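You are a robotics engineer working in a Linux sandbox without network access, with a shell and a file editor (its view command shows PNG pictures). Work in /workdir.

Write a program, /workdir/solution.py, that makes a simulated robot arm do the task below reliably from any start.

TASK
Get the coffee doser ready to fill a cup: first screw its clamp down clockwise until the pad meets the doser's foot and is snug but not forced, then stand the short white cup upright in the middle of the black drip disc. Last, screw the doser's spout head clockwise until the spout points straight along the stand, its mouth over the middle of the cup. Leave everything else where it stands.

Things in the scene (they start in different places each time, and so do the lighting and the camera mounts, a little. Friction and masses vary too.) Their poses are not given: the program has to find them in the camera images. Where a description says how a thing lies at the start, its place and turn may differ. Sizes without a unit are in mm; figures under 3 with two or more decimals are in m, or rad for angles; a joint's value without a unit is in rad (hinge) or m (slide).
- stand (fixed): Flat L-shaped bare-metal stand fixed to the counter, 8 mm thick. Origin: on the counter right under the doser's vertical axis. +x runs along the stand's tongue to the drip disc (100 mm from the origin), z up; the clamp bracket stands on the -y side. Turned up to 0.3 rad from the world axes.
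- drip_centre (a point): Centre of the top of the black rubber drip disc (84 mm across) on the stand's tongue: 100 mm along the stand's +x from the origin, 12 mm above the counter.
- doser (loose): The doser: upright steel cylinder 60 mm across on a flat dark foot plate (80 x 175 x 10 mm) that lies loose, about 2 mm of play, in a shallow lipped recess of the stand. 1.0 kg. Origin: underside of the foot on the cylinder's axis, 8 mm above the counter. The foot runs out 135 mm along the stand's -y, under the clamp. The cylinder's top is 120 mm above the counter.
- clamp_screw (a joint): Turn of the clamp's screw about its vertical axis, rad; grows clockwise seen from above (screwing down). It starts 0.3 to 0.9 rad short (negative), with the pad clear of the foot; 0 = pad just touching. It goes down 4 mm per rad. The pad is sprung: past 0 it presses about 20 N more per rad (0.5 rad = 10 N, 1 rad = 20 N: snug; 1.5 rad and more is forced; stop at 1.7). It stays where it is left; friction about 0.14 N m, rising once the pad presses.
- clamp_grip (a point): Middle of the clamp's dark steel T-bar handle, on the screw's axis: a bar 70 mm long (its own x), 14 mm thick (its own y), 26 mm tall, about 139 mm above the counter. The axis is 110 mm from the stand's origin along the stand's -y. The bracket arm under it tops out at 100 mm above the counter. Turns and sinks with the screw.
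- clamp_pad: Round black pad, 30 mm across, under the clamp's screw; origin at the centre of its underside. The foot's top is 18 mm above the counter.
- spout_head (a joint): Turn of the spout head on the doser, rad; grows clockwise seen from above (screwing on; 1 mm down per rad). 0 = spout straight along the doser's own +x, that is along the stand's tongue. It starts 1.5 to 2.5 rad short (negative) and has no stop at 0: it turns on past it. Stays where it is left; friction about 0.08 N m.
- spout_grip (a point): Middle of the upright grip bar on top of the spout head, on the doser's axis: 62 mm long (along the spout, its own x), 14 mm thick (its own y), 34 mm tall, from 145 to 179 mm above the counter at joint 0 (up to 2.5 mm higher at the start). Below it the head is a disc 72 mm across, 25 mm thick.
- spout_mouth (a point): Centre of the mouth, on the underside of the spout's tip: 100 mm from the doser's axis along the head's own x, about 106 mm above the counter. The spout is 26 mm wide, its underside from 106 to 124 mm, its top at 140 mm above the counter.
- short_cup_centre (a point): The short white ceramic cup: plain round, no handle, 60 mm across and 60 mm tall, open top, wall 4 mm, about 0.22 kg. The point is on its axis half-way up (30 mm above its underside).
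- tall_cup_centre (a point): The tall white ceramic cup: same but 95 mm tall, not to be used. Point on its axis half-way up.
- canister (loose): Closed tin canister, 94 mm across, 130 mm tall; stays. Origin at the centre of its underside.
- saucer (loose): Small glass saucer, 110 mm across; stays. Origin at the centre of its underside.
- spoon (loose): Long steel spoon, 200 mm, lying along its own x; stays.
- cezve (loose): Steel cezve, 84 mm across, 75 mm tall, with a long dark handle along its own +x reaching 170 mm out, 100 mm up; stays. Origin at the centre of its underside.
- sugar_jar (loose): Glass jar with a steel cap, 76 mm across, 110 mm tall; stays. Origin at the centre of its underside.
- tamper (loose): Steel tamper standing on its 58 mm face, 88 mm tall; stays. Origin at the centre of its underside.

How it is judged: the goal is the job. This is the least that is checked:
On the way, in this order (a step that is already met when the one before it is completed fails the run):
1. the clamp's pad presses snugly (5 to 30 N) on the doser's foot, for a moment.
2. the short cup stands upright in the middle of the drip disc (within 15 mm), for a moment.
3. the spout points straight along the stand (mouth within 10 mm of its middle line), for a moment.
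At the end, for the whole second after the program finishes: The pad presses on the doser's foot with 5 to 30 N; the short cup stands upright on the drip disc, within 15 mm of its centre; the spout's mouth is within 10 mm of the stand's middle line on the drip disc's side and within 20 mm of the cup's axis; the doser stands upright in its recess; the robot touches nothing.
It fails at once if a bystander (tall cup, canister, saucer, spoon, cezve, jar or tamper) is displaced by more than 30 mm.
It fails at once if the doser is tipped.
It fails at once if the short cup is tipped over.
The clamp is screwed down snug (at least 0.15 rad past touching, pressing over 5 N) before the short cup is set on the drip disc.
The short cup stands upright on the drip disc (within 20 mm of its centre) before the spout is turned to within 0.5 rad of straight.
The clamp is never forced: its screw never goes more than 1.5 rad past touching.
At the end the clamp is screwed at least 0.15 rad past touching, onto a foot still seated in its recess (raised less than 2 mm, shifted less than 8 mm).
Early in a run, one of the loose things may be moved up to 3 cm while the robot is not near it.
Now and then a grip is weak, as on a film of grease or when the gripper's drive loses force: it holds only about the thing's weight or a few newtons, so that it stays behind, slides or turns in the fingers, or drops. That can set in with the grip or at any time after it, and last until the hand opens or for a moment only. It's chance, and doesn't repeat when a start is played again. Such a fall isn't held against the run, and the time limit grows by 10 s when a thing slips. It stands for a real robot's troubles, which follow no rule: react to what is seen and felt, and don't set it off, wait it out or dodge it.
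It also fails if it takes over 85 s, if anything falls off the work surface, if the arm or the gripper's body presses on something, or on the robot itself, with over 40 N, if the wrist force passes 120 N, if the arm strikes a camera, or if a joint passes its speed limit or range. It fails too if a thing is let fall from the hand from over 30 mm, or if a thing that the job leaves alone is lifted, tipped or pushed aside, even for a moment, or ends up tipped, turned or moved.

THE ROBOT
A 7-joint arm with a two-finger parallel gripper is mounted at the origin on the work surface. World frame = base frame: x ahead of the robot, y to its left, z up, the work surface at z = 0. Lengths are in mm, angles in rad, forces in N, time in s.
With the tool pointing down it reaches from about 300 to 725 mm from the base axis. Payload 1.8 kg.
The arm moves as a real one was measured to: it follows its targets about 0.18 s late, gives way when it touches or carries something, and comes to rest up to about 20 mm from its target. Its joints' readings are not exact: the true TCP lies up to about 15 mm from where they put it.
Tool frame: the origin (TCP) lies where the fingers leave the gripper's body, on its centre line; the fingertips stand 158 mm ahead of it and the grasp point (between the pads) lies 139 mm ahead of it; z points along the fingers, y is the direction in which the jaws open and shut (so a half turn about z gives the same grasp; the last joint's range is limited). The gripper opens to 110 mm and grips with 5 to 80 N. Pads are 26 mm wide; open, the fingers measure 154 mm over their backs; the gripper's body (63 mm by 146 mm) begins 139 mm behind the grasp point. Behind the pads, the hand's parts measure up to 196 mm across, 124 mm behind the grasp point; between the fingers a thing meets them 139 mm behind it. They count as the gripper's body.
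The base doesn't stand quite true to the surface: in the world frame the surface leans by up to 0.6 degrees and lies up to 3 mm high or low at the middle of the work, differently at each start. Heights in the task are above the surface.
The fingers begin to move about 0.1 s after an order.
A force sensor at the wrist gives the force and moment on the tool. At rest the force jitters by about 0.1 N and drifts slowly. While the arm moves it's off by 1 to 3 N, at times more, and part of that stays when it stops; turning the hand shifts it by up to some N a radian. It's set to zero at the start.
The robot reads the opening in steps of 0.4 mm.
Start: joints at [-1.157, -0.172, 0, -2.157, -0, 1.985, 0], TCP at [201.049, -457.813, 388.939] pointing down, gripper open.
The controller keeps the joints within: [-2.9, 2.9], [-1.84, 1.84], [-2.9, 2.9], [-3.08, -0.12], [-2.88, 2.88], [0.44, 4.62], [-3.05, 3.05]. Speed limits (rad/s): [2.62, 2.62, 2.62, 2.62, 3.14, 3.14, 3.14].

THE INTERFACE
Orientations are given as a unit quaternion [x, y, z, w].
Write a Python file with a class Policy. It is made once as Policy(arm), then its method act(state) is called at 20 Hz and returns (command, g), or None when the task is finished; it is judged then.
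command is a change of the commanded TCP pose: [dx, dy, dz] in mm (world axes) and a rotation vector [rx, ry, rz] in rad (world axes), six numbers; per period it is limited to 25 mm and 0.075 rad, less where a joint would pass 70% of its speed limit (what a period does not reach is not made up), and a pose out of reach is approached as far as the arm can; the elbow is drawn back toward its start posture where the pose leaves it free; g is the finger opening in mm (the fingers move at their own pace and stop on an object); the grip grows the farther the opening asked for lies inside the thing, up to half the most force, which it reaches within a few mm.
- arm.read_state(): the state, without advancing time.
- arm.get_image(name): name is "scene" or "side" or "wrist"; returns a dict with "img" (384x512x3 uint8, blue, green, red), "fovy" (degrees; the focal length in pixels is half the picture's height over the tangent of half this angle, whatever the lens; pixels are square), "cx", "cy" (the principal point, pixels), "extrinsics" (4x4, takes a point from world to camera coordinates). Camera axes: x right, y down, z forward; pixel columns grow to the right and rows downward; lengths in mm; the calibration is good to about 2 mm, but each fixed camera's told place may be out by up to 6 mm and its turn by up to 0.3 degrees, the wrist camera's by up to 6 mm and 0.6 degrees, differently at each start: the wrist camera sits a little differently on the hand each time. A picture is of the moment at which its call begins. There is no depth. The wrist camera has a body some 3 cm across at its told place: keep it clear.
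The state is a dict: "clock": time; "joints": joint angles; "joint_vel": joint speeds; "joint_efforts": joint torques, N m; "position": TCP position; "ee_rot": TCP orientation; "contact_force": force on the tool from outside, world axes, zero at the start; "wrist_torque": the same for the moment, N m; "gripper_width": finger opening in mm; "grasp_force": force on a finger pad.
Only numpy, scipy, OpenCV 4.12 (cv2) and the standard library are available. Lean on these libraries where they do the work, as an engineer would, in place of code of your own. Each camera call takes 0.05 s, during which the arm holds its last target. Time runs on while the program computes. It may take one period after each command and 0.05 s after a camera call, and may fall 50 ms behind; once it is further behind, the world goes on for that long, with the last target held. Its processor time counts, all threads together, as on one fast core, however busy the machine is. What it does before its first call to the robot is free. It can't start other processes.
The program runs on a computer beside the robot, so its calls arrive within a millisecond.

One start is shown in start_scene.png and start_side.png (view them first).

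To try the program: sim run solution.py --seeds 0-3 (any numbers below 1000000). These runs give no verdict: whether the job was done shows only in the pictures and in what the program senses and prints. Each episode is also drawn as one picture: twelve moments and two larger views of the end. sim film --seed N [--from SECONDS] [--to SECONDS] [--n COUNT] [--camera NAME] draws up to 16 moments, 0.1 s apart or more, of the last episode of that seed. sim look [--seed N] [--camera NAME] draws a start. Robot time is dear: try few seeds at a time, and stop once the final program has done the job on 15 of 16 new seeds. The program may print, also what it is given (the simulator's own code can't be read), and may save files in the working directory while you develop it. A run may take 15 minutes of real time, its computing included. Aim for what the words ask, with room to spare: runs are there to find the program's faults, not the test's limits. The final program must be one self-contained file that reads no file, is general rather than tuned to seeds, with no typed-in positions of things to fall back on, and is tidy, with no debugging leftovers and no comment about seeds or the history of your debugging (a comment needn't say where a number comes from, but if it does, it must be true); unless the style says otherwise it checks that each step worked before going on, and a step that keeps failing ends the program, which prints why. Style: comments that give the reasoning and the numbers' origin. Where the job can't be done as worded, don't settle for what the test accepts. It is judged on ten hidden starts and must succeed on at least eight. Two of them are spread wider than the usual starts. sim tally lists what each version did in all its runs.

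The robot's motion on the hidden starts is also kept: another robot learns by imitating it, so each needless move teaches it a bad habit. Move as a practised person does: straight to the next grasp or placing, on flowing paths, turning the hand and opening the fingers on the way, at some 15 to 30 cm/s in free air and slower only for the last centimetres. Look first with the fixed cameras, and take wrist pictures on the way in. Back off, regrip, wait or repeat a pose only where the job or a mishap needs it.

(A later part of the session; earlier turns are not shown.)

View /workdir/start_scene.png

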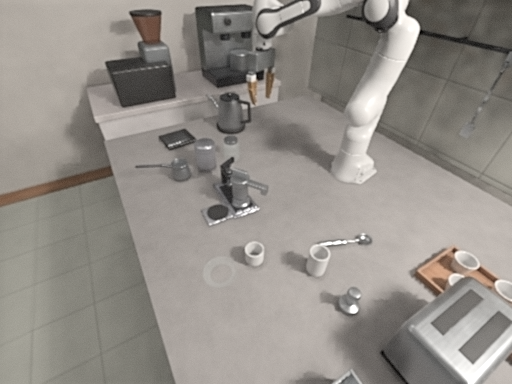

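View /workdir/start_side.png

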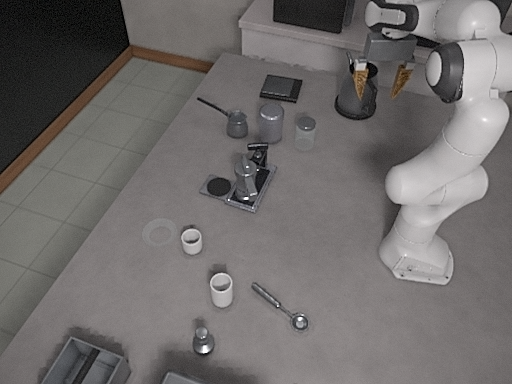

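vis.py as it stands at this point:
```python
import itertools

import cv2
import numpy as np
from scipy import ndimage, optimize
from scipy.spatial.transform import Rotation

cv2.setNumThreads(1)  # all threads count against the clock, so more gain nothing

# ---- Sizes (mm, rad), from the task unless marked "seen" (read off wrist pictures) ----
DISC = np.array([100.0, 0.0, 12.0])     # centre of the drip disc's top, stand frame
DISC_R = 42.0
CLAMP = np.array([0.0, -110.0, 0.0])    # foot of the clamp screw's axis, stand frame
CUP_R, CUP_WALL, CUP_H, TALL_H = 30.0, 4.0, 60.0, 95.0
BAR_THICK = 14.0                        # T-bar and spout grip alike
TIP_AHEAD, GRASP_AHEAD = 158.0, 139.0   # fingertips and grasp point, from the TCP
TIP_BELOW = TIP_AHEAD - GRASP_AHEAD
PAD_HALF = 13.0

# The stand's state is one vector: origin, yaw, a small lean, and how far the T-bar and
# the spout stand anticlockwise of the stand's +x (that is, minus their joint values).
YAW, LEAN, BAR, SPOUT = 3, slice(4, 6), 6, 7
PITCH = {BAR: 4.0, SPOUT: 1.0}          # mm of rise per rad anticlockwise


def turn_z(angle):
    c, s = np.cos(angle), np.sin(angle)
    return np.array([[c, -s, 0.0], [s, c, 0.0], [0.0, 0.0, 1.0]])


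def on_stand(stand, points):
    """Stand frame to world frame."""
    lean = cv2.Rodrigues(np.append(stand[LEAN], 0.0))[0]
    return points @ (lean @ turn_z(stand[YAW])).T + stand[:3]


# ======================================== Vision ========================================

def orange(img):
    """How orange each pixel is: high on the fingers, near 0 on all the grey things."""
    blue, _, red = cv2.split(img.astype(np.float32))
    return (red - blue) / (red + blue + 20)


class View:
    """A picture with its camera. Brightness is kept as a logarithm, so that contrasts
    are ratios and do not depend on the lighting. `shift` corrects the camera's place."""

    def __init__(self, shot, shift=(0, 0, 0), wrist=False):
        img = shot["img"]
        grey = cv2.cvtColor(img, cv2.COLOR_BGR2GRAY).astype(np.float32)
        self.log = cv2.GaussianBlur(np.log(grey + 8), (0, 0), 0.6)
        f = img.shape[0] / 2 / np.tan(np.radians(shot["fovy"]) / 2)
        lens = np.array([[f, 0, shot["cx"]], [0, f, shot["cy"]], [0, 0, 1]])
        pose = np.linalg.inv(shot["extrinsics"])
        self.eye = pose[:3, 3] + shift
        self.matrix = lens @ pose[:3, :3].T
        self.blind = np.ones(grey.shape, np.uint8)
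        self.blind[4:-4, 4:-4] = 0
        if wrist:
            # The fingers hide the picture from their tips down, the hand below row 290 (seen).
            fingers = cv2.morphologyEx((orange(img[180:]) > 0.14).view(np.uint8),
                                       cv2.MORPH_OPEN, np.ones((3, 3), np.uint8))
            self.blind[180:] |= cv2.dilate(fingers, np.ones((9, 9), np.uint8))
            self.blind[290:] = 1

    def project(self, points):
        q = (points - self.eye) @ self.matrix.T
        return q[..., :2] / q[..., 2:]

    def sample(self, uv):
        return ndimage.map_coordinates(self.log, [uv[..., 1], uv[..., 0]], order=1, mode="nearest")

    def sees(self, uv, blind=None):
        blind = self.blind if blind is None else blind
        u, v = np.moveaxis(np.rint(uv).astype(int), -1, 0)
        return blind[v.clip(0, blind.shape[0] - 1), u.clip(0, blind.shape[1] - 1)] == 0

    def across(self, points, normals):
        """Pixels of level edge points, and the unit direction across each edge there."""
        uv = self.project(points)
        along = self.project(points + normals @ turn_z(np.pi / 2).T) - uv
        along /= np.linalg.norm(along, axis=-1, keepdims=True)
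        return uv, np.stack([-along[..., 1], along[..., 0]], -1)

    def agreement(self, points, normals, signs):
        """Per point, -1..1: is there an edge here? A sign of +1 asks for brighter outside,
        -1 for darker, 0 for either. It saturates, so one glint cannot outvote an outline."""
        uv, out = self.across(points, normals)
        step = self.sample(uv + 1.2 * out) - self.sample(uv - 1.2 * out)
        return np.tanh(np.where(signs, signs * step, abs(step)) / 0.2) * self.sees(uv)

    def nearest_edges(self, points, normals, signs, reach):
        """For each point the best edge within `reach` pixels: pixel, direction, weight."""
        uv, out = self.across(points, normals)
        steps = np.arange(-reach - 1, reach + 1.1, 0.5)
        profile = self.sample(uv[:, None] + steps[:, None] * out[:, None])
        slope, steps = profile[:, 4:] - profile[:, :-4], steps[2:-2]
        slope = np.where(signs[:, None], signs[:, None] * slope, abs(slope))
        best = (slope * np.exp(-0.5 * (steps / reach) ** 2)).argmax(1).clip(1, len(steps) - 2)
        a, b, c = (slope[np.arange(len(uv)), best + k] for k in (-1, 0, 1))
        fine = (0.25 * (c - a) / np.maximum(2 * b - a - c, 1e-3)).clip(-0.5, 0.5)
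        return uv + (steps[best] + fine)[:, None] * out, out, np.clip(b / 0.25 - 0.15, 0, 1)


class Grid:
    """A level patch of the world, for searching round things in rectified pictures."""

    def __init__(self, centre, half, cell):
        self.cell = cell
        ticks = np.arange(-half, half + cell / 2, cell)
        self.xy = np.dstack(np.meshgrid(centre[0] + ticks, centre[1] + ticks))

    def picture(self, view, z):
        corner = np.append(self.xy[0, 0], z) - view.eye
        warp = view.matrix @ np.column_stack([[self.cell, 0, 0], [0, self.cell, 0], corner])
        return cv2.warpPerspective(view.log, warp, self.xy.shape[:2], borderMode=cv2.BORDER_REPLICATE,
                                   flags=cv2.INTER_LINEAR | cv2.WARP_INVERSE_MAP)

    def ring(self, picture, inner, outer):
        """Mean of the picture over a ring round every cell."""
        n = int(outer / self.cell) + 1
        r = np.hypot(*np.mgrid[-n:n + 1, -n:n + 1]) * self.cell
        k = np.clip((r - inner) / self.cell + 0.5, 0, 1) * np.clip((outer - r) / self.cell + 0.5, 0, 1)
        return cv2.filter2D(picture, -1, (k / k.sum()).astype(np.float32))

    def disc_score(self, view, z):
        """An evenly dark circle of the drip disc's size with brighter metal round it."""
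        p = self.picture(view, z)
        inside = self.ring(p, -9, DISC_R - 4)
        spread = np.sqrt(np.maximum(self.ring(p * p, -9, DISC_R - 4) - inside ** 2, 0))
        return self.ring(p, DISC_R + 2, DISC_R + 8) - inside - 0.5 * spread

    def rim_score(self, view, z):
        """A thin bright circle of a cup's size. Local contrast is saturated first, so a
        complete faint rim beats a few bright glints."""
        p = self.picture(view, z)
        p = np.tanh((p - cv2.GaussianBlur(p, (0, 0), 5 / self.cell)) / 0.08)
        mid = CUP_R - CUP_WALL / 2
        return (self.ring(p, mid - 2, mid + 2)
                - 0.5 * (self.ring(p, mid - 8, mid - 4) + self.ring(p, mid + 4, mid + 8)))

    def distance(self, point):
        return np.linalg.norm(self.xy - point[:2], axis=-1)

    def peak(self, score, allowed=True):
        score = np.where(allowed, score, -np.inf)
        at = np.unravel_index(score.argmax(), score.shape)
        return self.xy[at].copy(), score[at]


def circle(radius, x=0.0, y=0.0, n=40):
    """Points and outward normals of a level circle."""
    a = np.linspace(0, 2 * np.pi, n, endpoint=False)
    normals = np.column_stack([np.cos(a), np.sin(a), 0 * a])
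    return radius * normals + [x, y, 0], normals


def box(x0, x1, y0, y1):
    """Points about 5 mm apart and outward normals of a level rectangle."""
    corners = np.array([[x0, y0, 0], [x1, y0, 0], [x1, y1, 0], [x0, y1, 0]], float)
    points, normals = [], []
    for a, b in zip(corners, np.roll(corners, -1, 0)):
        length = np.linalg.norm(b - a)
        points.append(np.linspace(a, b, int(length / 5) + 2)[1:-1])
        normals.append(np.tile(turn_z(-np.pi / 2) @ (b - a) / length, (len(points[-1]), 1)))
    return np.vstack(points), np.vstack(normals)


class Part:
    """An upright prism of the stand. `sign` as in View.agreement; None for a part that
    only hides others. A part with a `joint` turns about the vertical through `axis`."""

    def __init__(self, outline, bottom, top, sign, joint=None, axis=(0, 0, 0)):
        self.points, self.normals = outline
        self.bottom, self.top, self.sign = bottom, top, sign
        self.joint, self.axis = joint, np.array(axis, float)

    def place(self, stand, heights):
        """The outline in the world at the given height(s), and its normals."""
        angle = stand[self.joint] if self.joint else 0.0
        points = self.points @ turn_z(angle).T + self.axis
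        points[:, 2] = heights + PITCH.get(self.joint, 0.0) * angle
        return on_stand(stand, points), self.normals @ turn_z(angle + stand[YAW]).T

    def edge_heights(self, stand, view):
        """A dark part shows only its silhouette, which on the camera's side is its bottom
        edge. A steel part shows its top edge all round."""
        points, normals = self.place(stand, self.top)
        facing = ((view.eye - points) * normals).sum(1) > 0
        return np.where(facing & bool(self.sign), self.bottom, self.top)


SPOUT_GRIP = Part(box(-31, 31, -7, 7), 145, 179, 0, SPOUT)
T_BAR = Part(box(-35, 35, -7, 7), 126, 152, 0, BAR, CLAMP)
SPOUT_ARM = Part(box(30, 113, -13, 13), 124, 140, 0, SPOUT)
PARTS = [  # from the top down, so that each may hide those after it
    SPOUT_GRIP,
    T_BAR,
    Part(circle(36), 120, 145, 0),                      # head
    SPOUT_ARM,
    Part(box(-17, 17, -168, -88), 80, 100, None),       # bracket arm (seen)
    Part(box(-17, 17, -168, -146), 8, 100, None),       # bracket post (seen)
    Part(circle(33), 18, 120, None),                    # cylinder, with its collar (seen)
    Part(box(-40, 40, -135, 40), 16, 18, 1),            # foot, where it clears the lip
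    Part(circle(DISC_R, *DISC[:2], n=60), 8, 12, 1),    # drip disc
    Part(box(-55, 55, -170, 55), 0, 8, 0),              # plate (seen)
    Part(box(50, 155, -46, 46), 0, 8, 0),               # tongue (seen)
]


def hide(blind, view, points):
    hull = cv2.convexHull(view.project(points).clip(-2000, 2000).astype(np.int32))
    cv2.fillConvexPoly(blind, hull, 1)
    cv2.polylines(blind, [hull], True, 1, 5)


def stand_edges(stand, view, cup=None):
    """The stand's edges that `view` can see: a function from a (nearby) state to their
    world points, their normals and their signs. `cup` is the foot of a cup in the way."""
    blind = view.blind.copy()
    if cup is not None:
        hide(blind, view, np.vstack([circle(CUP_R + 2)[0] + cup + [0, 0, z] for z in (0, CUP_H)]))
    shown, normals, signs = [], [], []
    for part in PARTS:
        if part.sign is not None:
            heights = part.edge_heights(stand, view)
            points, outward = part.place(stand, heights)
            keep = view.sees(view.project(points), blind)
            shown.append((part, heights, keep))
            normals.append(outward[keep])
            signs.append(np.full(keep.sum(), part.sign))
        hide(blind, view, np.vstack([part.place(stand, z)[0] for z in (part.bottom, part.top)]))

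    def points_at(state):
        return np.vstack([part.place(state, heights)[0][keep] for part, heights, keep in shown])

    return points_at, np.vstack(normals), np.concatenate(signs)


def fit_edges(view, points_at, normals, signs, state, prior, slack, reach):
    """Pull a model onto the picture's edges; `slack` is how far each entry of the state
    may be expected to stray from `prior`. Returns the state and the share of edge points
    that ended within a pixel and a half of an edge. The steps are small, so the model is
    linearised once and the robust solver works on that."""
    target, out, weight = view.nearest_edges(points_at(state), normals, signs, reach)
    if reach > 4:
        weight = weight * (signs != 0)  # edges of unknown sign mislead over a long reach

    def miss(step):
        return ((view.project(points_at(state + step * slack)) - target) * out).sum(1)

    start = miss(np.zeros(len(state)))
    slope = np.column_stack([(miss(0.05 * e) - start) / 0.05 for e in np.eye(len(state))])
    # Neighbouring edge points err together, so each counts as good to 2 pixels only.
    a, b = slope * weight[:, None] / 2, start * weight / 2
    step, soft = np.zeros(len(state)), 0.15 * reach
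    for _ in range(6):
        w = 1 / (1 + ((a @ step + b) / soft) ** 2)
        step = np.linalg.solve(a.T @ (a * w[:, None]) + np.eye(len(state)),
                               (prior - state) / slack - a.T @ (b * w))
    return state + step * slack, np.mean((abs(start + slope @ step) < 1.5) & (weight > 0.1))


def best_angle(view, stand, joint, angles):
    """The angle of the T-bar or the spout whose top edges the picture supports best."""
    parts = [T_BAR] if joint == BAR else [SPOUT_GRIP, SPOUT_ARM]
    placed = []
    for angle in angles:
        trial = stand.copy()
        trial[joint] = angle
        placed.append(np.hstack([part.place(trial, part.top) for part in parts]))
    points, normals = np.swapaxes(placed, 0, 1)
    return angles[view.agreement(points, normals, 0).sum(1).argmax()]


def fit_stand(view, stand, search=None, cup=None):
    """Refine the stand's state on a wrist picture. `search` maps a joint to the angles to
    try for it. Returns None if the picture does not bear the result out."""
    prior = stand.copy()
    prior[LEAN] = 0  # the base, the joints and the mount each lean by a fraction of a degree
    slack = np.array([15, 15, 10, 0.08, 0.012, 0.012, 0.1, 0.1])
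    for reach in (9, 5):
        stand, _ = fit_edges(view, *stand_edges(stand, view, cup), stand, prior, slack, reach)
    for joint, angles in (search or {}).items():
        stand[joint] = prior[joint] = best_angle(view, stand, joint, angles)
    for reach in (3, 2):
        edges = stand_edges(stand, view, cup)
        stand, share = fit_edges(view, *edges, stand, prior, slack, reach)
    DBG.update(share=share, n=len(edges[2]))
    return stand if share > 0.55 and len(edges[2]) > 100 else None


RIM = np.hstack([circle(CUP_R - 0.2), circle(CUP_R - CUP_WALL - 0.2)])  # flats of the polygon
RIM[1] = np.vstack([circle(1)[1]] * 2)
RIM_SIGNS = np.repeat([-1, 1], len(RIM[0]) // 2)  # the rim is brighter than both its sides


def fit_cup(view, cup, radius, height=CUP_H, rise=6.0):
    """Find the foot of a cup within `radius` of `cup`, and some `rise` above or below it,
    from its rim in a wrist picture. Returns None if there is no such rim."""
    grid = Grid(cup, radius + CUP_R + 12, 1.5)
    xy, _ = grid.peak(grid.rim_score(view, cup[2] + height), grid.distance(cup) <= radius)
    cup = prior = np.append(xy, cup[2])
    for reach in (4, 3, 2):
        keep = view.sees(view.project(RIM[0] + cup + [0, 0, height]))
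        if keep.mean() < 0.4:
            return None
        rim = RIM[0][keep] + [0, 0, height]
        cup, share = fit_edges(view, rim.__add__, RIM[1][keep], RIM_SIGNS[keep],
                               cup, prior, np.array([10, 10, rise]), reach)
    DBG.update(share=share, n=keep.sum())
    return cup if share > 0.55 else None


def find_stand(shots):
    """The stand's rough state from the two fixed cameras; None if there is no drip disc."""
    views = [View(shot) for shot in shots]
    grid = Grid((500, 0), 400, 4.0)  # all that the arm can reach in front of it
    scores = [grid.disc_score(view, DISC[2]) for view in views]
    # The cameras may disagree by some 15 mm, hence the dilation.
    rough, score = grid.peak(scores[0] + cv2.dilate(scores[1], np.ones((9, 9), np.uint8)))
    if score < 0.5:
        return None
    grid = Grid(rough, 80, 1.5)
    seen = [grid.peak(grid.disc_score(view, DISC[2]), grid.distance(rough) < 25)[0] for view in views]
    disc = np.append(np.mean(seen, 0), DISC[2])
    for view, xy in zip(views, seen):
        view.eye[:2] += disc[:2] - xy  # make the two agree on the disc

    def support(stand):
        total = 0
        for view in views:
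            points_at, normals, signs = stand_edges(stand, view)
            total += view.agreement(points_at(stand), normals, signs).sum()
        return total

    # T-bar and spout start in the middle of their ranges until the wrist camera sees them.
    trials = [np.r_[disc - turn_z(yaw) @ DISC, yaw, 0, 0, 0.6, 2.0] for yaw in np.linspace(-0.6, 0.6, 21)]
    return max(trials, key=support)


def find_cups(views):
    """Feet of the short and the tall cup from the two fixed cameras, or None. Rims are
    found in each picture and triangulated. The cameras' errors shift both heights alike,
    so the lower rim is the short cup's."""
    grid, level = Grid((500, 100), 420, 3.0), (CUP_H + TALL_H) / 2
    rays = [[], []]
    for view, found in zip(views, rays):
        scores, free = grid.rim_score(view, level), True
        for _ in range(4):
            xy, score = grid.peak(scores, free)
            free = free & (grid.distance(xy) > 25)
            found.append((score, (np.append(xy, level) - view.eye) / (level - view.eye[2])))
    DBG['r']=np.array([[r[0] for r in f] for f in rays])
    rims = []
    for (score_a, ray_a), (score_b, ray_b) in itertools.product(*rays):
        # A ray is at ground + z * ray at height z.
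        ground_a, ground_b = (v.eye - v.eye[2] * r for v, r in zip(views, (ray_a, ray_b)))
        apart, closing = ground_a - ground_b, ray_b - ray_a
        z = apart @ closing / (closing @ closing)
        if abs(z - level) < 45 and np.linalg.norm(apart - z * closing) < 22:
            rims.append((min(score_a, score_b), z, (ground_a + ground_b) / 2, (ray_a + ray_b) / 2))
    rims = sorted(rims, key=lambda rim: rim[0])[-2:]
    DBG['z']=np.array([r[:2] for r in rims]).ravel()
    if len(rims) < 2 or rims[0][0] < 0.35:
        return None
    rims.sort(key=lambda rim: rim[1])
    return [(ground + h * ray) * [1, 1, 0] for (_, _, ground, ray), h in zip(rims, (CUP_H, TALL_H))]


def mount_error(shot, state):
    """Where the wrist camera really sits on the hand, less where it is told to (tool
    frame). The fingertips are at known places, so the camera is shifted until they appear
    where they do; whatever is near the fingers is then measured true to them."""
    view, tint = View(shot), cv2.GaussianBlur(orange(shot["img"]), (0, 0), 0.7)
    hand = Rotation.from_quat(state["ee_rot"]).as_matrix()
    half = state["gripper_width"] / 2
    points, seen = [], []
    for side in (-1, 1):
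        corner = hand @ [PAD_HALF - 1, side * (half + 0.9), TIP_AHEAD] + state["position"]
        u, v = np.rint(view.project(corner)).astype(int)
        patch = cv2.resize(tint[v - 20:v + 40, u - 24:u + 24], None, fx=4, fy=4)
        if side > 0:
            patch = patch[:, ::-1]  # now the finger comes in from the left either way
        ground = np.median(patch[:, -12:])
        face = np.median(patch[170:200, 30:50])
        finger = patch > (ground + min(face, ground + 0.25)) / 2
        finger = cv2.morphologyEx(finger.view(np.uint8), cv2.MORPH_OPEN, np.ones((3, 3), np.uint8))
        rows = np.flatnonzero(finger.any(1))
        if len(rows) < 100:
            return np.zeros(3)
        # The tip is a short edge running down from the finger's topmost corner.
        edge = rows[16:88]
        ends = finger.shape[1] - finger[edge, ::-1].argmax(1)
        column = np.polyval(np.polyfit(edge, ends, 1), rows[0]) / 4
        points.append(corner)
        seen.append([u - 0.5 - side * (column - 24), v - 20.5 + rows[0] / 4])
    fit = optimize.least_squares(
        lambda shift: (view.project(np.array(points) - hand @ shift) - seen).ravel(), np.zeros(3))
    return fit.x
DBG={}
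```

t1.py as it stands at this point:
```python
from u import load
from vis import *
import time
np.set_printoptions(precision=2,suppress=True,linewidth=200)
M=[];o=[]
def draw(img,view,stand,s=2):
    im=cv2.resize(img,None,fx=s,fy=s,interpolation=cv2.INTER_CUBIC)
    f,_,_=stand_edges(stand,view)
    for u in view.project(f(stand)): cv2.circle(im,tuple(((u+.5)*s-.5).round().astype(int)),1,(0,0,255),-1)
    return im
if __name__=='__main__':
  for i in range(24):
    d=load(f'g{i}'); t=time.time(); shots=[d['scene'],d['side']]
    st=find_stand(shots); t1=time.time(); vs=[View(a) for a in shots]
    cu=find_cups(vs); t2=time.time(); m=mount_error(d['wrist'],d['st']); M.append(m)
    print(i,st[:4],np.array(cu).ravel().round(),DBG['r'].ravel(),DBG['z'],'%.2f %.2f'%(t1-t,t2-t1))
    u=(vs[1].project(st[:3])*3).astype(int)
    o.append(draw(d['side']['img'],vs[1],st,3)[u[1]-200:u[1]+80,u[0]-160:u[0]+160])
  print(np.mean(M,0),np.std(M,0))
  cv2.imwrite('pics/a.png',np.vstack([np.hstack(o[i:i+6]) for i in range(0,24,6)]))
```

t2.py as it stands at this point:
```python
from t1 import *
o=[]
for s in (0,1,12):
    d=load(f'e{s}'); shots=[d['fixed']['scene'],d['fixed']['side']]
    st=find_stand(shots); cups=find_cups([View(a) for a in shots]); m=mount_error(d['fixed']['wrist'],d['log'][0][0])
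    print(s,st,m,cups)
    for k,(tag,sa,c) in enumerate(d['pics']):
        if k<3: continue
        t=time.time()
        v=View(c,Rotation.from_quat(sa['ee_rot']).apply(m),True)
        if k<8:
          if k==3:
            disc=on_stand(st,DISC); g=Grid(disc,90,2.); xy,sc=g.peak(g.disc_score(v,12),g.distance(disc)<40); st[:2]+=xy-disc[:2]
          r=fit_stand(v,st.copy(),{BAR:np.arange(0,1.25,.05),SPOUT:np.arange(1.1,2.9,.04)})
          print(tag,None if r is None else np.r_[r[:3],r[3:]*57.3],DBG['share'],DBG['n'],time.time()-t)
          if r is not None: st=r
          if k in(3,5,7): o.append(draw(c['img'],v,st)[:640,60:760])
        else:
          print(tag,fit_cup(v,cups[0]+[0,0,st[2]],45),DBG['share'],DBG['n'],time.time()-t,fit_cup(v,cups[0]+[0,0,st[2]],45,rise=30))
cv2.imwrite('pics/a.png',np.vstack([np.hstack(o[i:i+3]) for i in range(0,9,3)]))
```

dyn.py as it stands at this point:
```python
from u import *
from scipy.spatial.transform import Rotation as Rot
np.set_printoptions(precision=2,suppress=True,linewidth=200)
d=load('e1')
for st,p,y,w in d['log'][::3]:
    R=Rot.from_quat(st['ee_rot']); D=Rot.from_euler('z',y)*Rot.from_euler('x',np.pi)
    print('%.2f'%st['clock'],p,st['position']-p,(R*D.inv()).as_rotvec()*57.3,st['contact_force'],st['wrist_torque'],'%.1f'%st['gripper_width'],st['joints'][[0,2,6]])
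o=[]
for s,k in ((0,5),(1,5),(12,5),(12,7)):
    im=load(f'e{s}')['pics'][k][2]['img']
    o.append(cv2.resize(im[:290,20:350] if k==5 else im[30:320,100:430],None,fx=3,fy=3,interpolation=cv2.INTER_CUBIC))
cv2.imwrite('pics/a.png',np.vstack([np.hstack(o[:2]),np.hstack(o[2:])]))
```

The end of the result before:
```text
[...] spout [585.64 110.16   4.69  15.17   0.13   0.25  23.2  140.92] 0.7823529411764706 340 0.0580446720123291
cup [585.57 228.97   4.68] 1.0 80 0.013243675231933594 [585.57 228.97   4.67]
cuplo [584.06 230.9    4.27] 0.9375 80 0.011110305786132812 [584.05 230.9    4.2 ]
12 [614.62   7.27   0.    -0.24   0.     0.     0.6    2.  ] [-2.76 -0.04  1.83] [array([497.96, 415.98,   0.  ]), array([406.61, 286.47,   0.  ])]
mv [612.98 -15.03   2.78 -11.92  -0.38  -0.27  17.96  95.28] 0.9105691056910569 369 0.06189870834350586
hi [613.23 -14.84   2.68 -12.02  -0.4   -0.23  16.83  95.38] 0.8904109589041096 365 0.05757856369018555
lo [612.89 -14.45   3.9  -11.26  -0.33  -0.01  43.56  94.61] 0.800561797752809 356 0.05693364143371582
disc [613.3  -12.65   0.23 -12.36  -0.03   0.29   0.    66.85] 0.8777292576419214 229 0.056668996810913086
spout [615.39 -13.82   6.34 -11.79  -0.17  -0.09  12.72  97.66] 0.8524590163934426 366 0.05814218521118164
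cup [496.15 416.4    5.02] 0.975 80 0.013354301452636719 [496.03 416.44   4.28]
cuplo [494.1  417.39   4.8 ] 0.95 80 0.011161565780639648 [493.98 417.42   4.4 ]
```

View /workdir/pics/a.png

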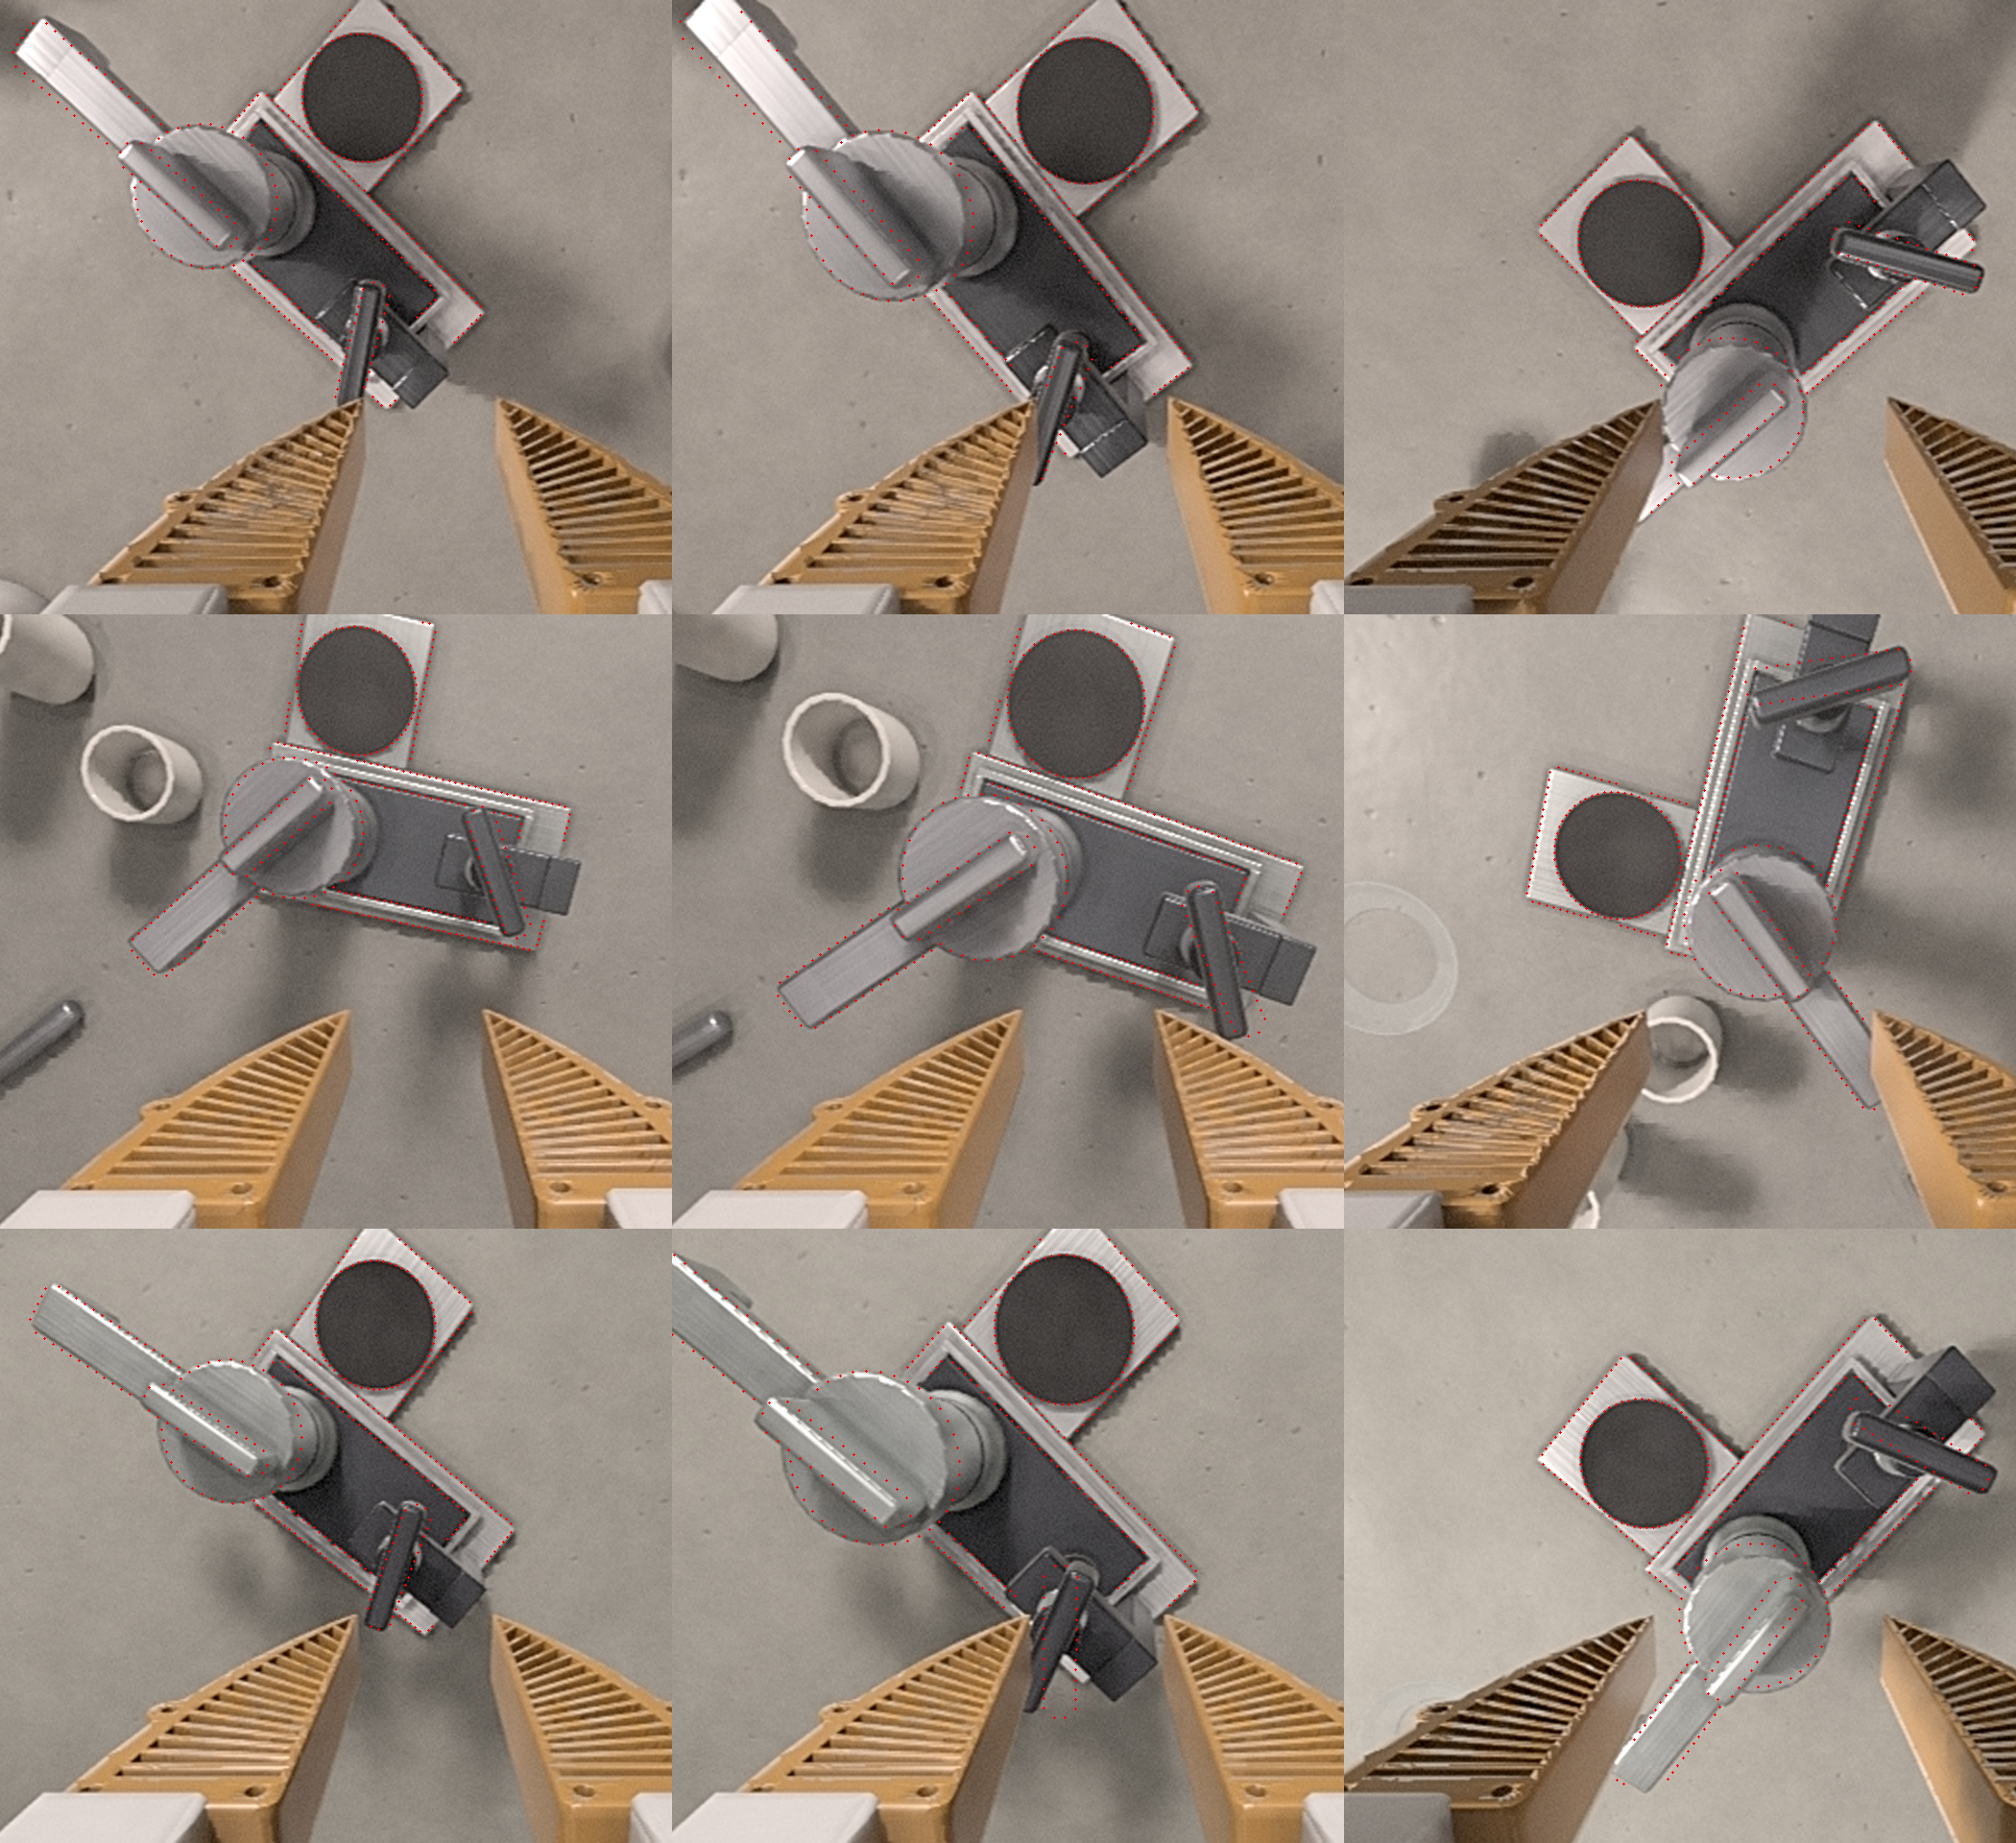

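```bash
cd /workdir; python3 - <<'E'
s=open('vis.py').read()
a=s.index('def best_angle'); b=s.index('RIM = ')
s=s[:a]+'''def lever_angle(view, stand, joint, low, high):
    """The angle of the T-bar or the spout within [low, high]; None if too little shows.
    Their edges are rounded, so where a line appears depends on the light, but every such
    line runs along the part. A strip is laid over the part's top: at the right angle the
    steps across it add up along its length instead of cancelling."""
    strips = {BAR: [(T_BAR, -31, 31, 12)],
              SPOUT: [(SPOUT_GRIP, -27, 27, 11), (SPOUT_ARM, 42, 106, 16)]}[joint]

    def sharpness(angles):
        total = shown = 0
        for part, x0, x1, half in strips:
            flat = np.dstack(np.meshgrid(np.arange(x0, x1 + 1, 3.0), np.arange(-half, half + 0.1, 0.8)))
            points = np.einsum("aij,yxj->ayxi", [turn_z(a)[:, :2] for a in angles], flat)
            points[..., 2] = part.top - 1 + PITCH[joint] * angles[:, None, None]
            uv = view.project(on_stand(stand, points + part.axis))
            light, clear = view.sample(uv), view.sees(uv)
            clear = clear[:, 2:] & clear[:, :-2]
            steps = np.tanh((light[:, 2:] - light[:, :-2]) / 0.25) * clear
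            total += (steps.sum(2) ** 2).sum(1)
            shown += clear.mean((1, 2)) / len(strips)
        return total, shown

    angles = np.arange(low, high + 0.01, 0.04)
    coarse = sharpness(angles)[0]
    angles = angles[coarse.argmax()] + np.linspace(-0.04, 0.04, 11)
    fine, shown = sharpness(angles)
    best = ndimage.gaussian_filter1d(fine, 1).argmax()
    DBG[joint]=(fine[best],np.median(coarse),shown[best])
    return angles[best] if shown[best] > 0.45 and fine[best] > 1.5 * np.median(coarse) else None


def fit_stand(view, stand, cup=None):
    """Refine the stand's pose on a wrist picture. None if the picture does not bear it out."""
    pose, angles = stand[:6], stand[6:]
    prior = np.append(pose[:4], [0, 0])  # base, joints and mount each lean well under a degree
    slack = np.array([15, 15, 10, 0.08, 0.012, 0.012])
    for reach in (9, 5, 3, 2):
        points, normals, signs = stand_edges(np.append(pose, angles), view, cup)
        if len(points) < 80:
            return None
        pose, share = fit_edges(view, lambda p: on_stand(p, points), normals, signs,
                                pose, prior, slack, reach)
    DBG.update(share=share, n=len(points))
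    return np.append(pose, angles) if share > 0.55 else None


'''+s[b:]
a=s.index('class Part'); b=s.index('def fit_edges')
s=s[:a]+'''class Part:
    """An upright prism of the stand. `sign` as in View.agreement; None for a part that
    only hides others. A part with a `joint` turns about the vertical through `axis`."""

    def __init__(self, outline, bottom, top, sign=None, joint=None, axis=(0, 0, 0)):
        self.points, self.normals = outline
        self.bottom, self.top, self.sign = bottom, top, sign
        self.joint, self.axis = joint, np.array(axis, float)

    def solid(self, stand):
        """Bottom and top outline in the stand's frame."""
        angle = stand[self.joint] if self.joint else 0.0
        points = self.points @ turn_z(angle).T + self.axis + [0, 0, PITCH.get(self.joint, 0) * angle]
        return points + [0, 0, self.bottom], points + [0, 0, self.top]


SPOUT_GRIP = Part(box(-31, 31, -7, 7), 145, 179, joint=SPOUT)
T_BAR = Part(box(-35, 35, -7, 7), 126, 152, joint=BAR, axis=CLAMP)
SPOUT_ARM = Part(box(30, 113, -13, 13), 124, 140, joint=SPOUT)
PARTS = [  # from the top down, so that each may hide those after it
    SPOUT_GRIP,
    T_BAR,
    Part(circle(35.5), 120, 145, 0, SPOUT),             # head, less its rounded edge
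    SPOUT_ARM,
    Part(box(-17, 17, -168, -88), 80, 100),             # bracket arm (seen)
    Part(box(-17, 17, -168, -146), 8, 100),             # bracket post (seen)
    Part(circle(33), 18, 120),                          # cylinder with its collar (seen)
    Part(box(-40, 40, -135, 40), 16, 18, 1),            # foot, where it clears the lip
    Part(circle(DISC_R, *DISC[:2], n=60), 8, 12, 1),    # drip disc
    Part(box(-55, 55, -170, 55), 0, 8, 0),              # plate (seen)
    Part(box(50, 155, -46, 46), 0, 8, 0),               # tongue (seen)
]


def hide(blind, view, points):
    hull = cv2.convexHull(view.project(points).clip(-2000, 2000).astype(np.int32))
    cv2.fillConvexPoly(blind, hull, 1)
    cv2.polylines(blind, [hull], True, 1, 5)


def stand_edges(stand, view, cup=None):
    """The stand's edges that `view` can see: points in the stand's frame, normals in the
    world's, and signs. `cup` is the foot of a cup that may be in the way."""
    blind = view.blind.copy()
    if cup is not None:
        hide(blind, view, np.vstack([circle(CUP_R + 2)[0] + cup + [0, 0, z] for z in (0, CUP_H)]))
    edges = []
    for part in PARTS:
        bottom, top = part.solid(stand)
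        solid = on_stand(stand, np.vstack([bottom, top]))
        if part.sign is not None:
            normals = part.normals @ turn_z(stand[YAW] + (stand[part.joint] if part.joint else 0)).T
            # Steel shows its top edge all round. A dark part shows only its silhouette,
            # which on the camera's side is its bottom edge.
            facing = ((view.eye - solid[:len(top)]) * normals).sum(1, keepdims=True) > 0
            points = np.where(facing & (part.sign != 0), bottom, top)
            keep = view.sees(view.project(on_stand(stand, points)), blind)
            edges.append((points[keep], normals[keep], np.full(keep.sum(), part.sign)))
        hide(blind, view, solid)
    return [np.concatenate(column) for column in zip(*edges)]


'''+s[b:]
s=s.replace('''            points_at, normals, signs = stand_edges(stand, view)
            total += view.agreement(points_at(stand), normals, signs).sum()''','''            points, normals, signs = stand_edges(stand, view)
            total += view.agreement(on_stand(stand, points), normals, signs).sum()''')
open('vis.py','w').write(s)
s=open('t1.py').read()
s=s.replace("    for u in view.project(f(stand))","    for u in view.project(on_stand(stand,np.vstack([f]+[p.solid(stand)[1] for p in (T_BAR,SPOUT_GRIP,SPOUT_ARM)])))")
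open('t1.py','w').write(s)
s=open('t2.py').read()
s=s.replace("r=fit_stand(v,st.copy(),{BAR:np.arange(0,1.25,.05),SPOUT:np.arange(1.1,2.9,.04)})","""r=fit_stand(v,st.copy())
          for j,lo,hi in ((BAR,0,1.25),(SPOUT,1.1,2.9)):
            a=lever_angle(v,r,j,lo,hi)
            if a is not None: r[j]=a
            print('   ',a is not None,np.array(DBG[j]),end='')""")
open('t2.py','w').write(s)
E
python3 t2.py; python3 t1.py | cut -c1-35 | paste - - - -
```

```text
0 [453.97 -53.7    0.    -0.3    0.     0.     0.6    2.  ] [ 2.11 -2.19  1.21] [array([533.06, 192.91,   0.  ]), array([450.77, 256.7 ,   0.  ])]
    True [2137.7   242.25    0.9 ]    True [3911.38  136.33    1.  ]mv [458.35 -67.19   1.69 -17.08  -0.27   0.03  33.    89.62] 0.9635036496350365 274 0.05157947540283203
    True [1265.36  193.47    0.71]    True [3555.39  137.45    1.  ]hi [458.67 -67.3    1.54 -17.13  -0.21  -0.04  33.46  89.62] 0.9675090252707581 277 0.055820465087890625
    True [1464.43  133.11    0.61]    True [3199.91  153.71    0.98]lo [459.02 -66.16   1.73 -17.03  -0.31  -0.1   33.92  89.62] 0.9563636363636364 275 0.06466102600097656
    False [0. 0. 0.]    False [74.06  2.43  0.2 ]disc [461.95 -64.94  -0.42 -17.82  -0.02   0.06  33.92  89.62] 0.908675799086758 219 0.0480649471282959
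    True [2807.54  214.54    1.  ]    True [1510.57   92.87    0.61]spout [463.53 -65.64   3.77 -17.03  -0.29  -0.23  33.    90.08] 0.9566787003610109 277 0.04618048667907715
cup [551.18 167.27   6.77] 0.975 80 0.01620769500732422 [551.44 167.35   8.27]
cuplo [550.03 168.59   6.78] 0.975 80 0.014384031295776367 [550.2  168.64   7.43]
1 [573.87 128.73   0.     0.24   0.     0.     0.6    2.  ] [ 1.59  2.99 -0.17] [array([550.97, 250.85,   0.  ]), array([593.75, 350.9 ,   0.  ])]
    True [1284.49  106.62    1.  ]    True [3732.38  290.08    1.  ]mv [582.76 108.16   0.9   15.14  -0.26  -0.23  32.55 141.87] 0.7765151515151515 264 0.04795432090759277
    True [1476.35   84.02    0.99]    True [4290.95  182.32    1.  ]hi [583.6  108.28   1.14  15.01  -0.26   0.22  32.55 141.87] 0.7385159010600707 283 0.04230308532714844
    True [1520.47   82.52    0.96]    True [4639.65  160.32    1.  ]lo [583.14 109.93   1.23  15.12  -0.23   0.18  32.55 141.87] 0.7169117647058824 272 0.04154562950134277
    False [14.66  3.29  0.03]    True [199.56  58.85   0.48]disc [584.73 109.04  -0.11  15.18  -0.35  -0.26  32.55  76.32] 0.8032786885245902 244 0.04340481758117676
    True [1833.73  154.67    1.  ]    True [2472.25  218.05    0.87]spout [585.76 110.68   3.86  15.01  -0.37   0.15  32.55 141.87] 0.7706766917293233 266 0.04536724090576172
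cup [585.54 228.97   4.37] 1.0 80 0.010705947875976562 [585.57 228.97   4.66]
cuplo [584.04 230.9    4.14] 0.9375 80 0.009434938430786133 [584.05 230.9    4.19]
12 [614.62   7.27   0.    -0.24   0.     0.     0.6    2.  ] [-2.76 -0.04  1.83] [array([497.96, 415.98,   0.  ]), array([406.61, 286.47,   0.  ])]
    True [1712.5   219.77    0.99]    True [3756.91   49.73    1.  ]mv [612.89 -15.27   3.57 -11.8   -0.06  -0.09  20.63  93.74] 0.9347826086956522 276 0.04710221290588379
    True [1840.06  198.37    0.95]    True [3452.75   32.67    1.  ]hi [613.12 -15.21   3.89 -11.81  -0.21   0.1   20.63  93.74] 0.9309090909090909 275 0.044535160064697266
    True [1675.9   127.18    0.85]    True [4012.81   56.23    1.  ]lo [612.94 -14.34   4.41 -11.34  -0.12   0.17  20.63  93.28] 0.8619402985074627 268 0.0448756217956543
    False [0. 0. 0.]    False [233.95   0.71   0.26]disc [613.14 -13.31   0.73 -12.     0.05   0.34  20.63  93.28] 0.91324200913242 219 0.046488285064697266
    True [2629.46  156.21    1.  ]    True [1640.96   48.51    0.93]spout [615.29 -14.13   7.14 -11.65   0.17   0.11  20.63  93.74] 0.9401408450704225 284 0.04308938980102539
cup [496.22 416.38   5.39] 0.975 80 0.01028299331665039 [496.03 416.44   4.29]
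cuplo [494.15 417.38   4.98] 0.95 80 0.009455204010009766 [493.99 417.42   4.41]
0 [453.97 -53.7    0.    -0.3 ] [53	1 [573.87 128.73   0.     0.24] [55	2 [612.37  52.02   0.    -0.24] [57	3 [587.5 -95.5   0.    0. ] [437. 3
4 [571.87  68.77   0.    -0.24] [57	5 [534.62 143.65   0.    -0.18] [54	6 [526.72 -47.03   0.    -0.12] [63	7 [563.37 -55.6    0.    -0.18] [41
8 [504.47  62.28   0.     0.12] [65	9 [478.87  34.85   0.     0.18] [53	10 [505.62  23.02   0.    -0.24] [5	11 [ 548.72 -113.45    0.     -0.3 
12 [614.62   7.27   0.    -0.24] [4	13 [501.87  51.9    0.    -0.18] [5	14 [ 493.12 -122.9     0.      0.18	15 [474.97 -13.2    0.    -0.3 ] [4
16 [546.47  48.72   0.    -0.12] [6	17 [613.43 -63.     0.    -0.06] [5	18 [485.62  -9.73   0.    -0.24] [5	19 [515.47  54.8    0.    -0.3 ] [5
20 [473.75   0.25   0.     0.  ] [5	21 [570.62 -37.73   0.    -0.24] [4	22 [598.93  67.25   0.     0.06] [6	23 [502.12 -12.73   0.    -0.24] [4
[-0.03 -0.84 -0.  ] [2.37 2.18 2.66
```

```bash
cd /workdir; sed -i 's/shown\[best\] > 0.45 and fine\[best\] > 1.5 \* np.median(coarse)/fine[best] > 500/' vis.py; cat > t3.py <<'E'
from t1 import *
o=[]
for i in range(24):
    d=load(f'g{i}'); vs=[View(d[n]) for n in ('scene','side')]
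    cups=find_cups(vs)
    g=Grid((520,330),240,3.)
    E=[]
    for z in (20,45,70):
      for v in vs:
        p=g.picture(v,z)
        p=np.tanh(abs(cv2.GaussianBlur(p,(0,0),.8)-cv2.GaussianBlur(p,(0,0),3))/0.12)
        E.append(g.ring(p,-9,20))
    m=np.min(E,0)
    im=np.dstack([np.clip(m*400,0,255).astype('u1')]*3)
    im[m>.33,0]=0
    for c in cups: cv2.circle(im,tuple(((c[:2]-g.xy[0,0])/3).astype(int)),10,(0,0,255),1)
    o.append(cv2.resize(im[::-1],None,fx=2,fy=2))
cv2.imwrite('pics/a.png',np.vstack([np.hstack(o[i:i+6]) for i in range(0,24,6)]))
E
python3 t3.py
```

View /workdir/pics/a.png

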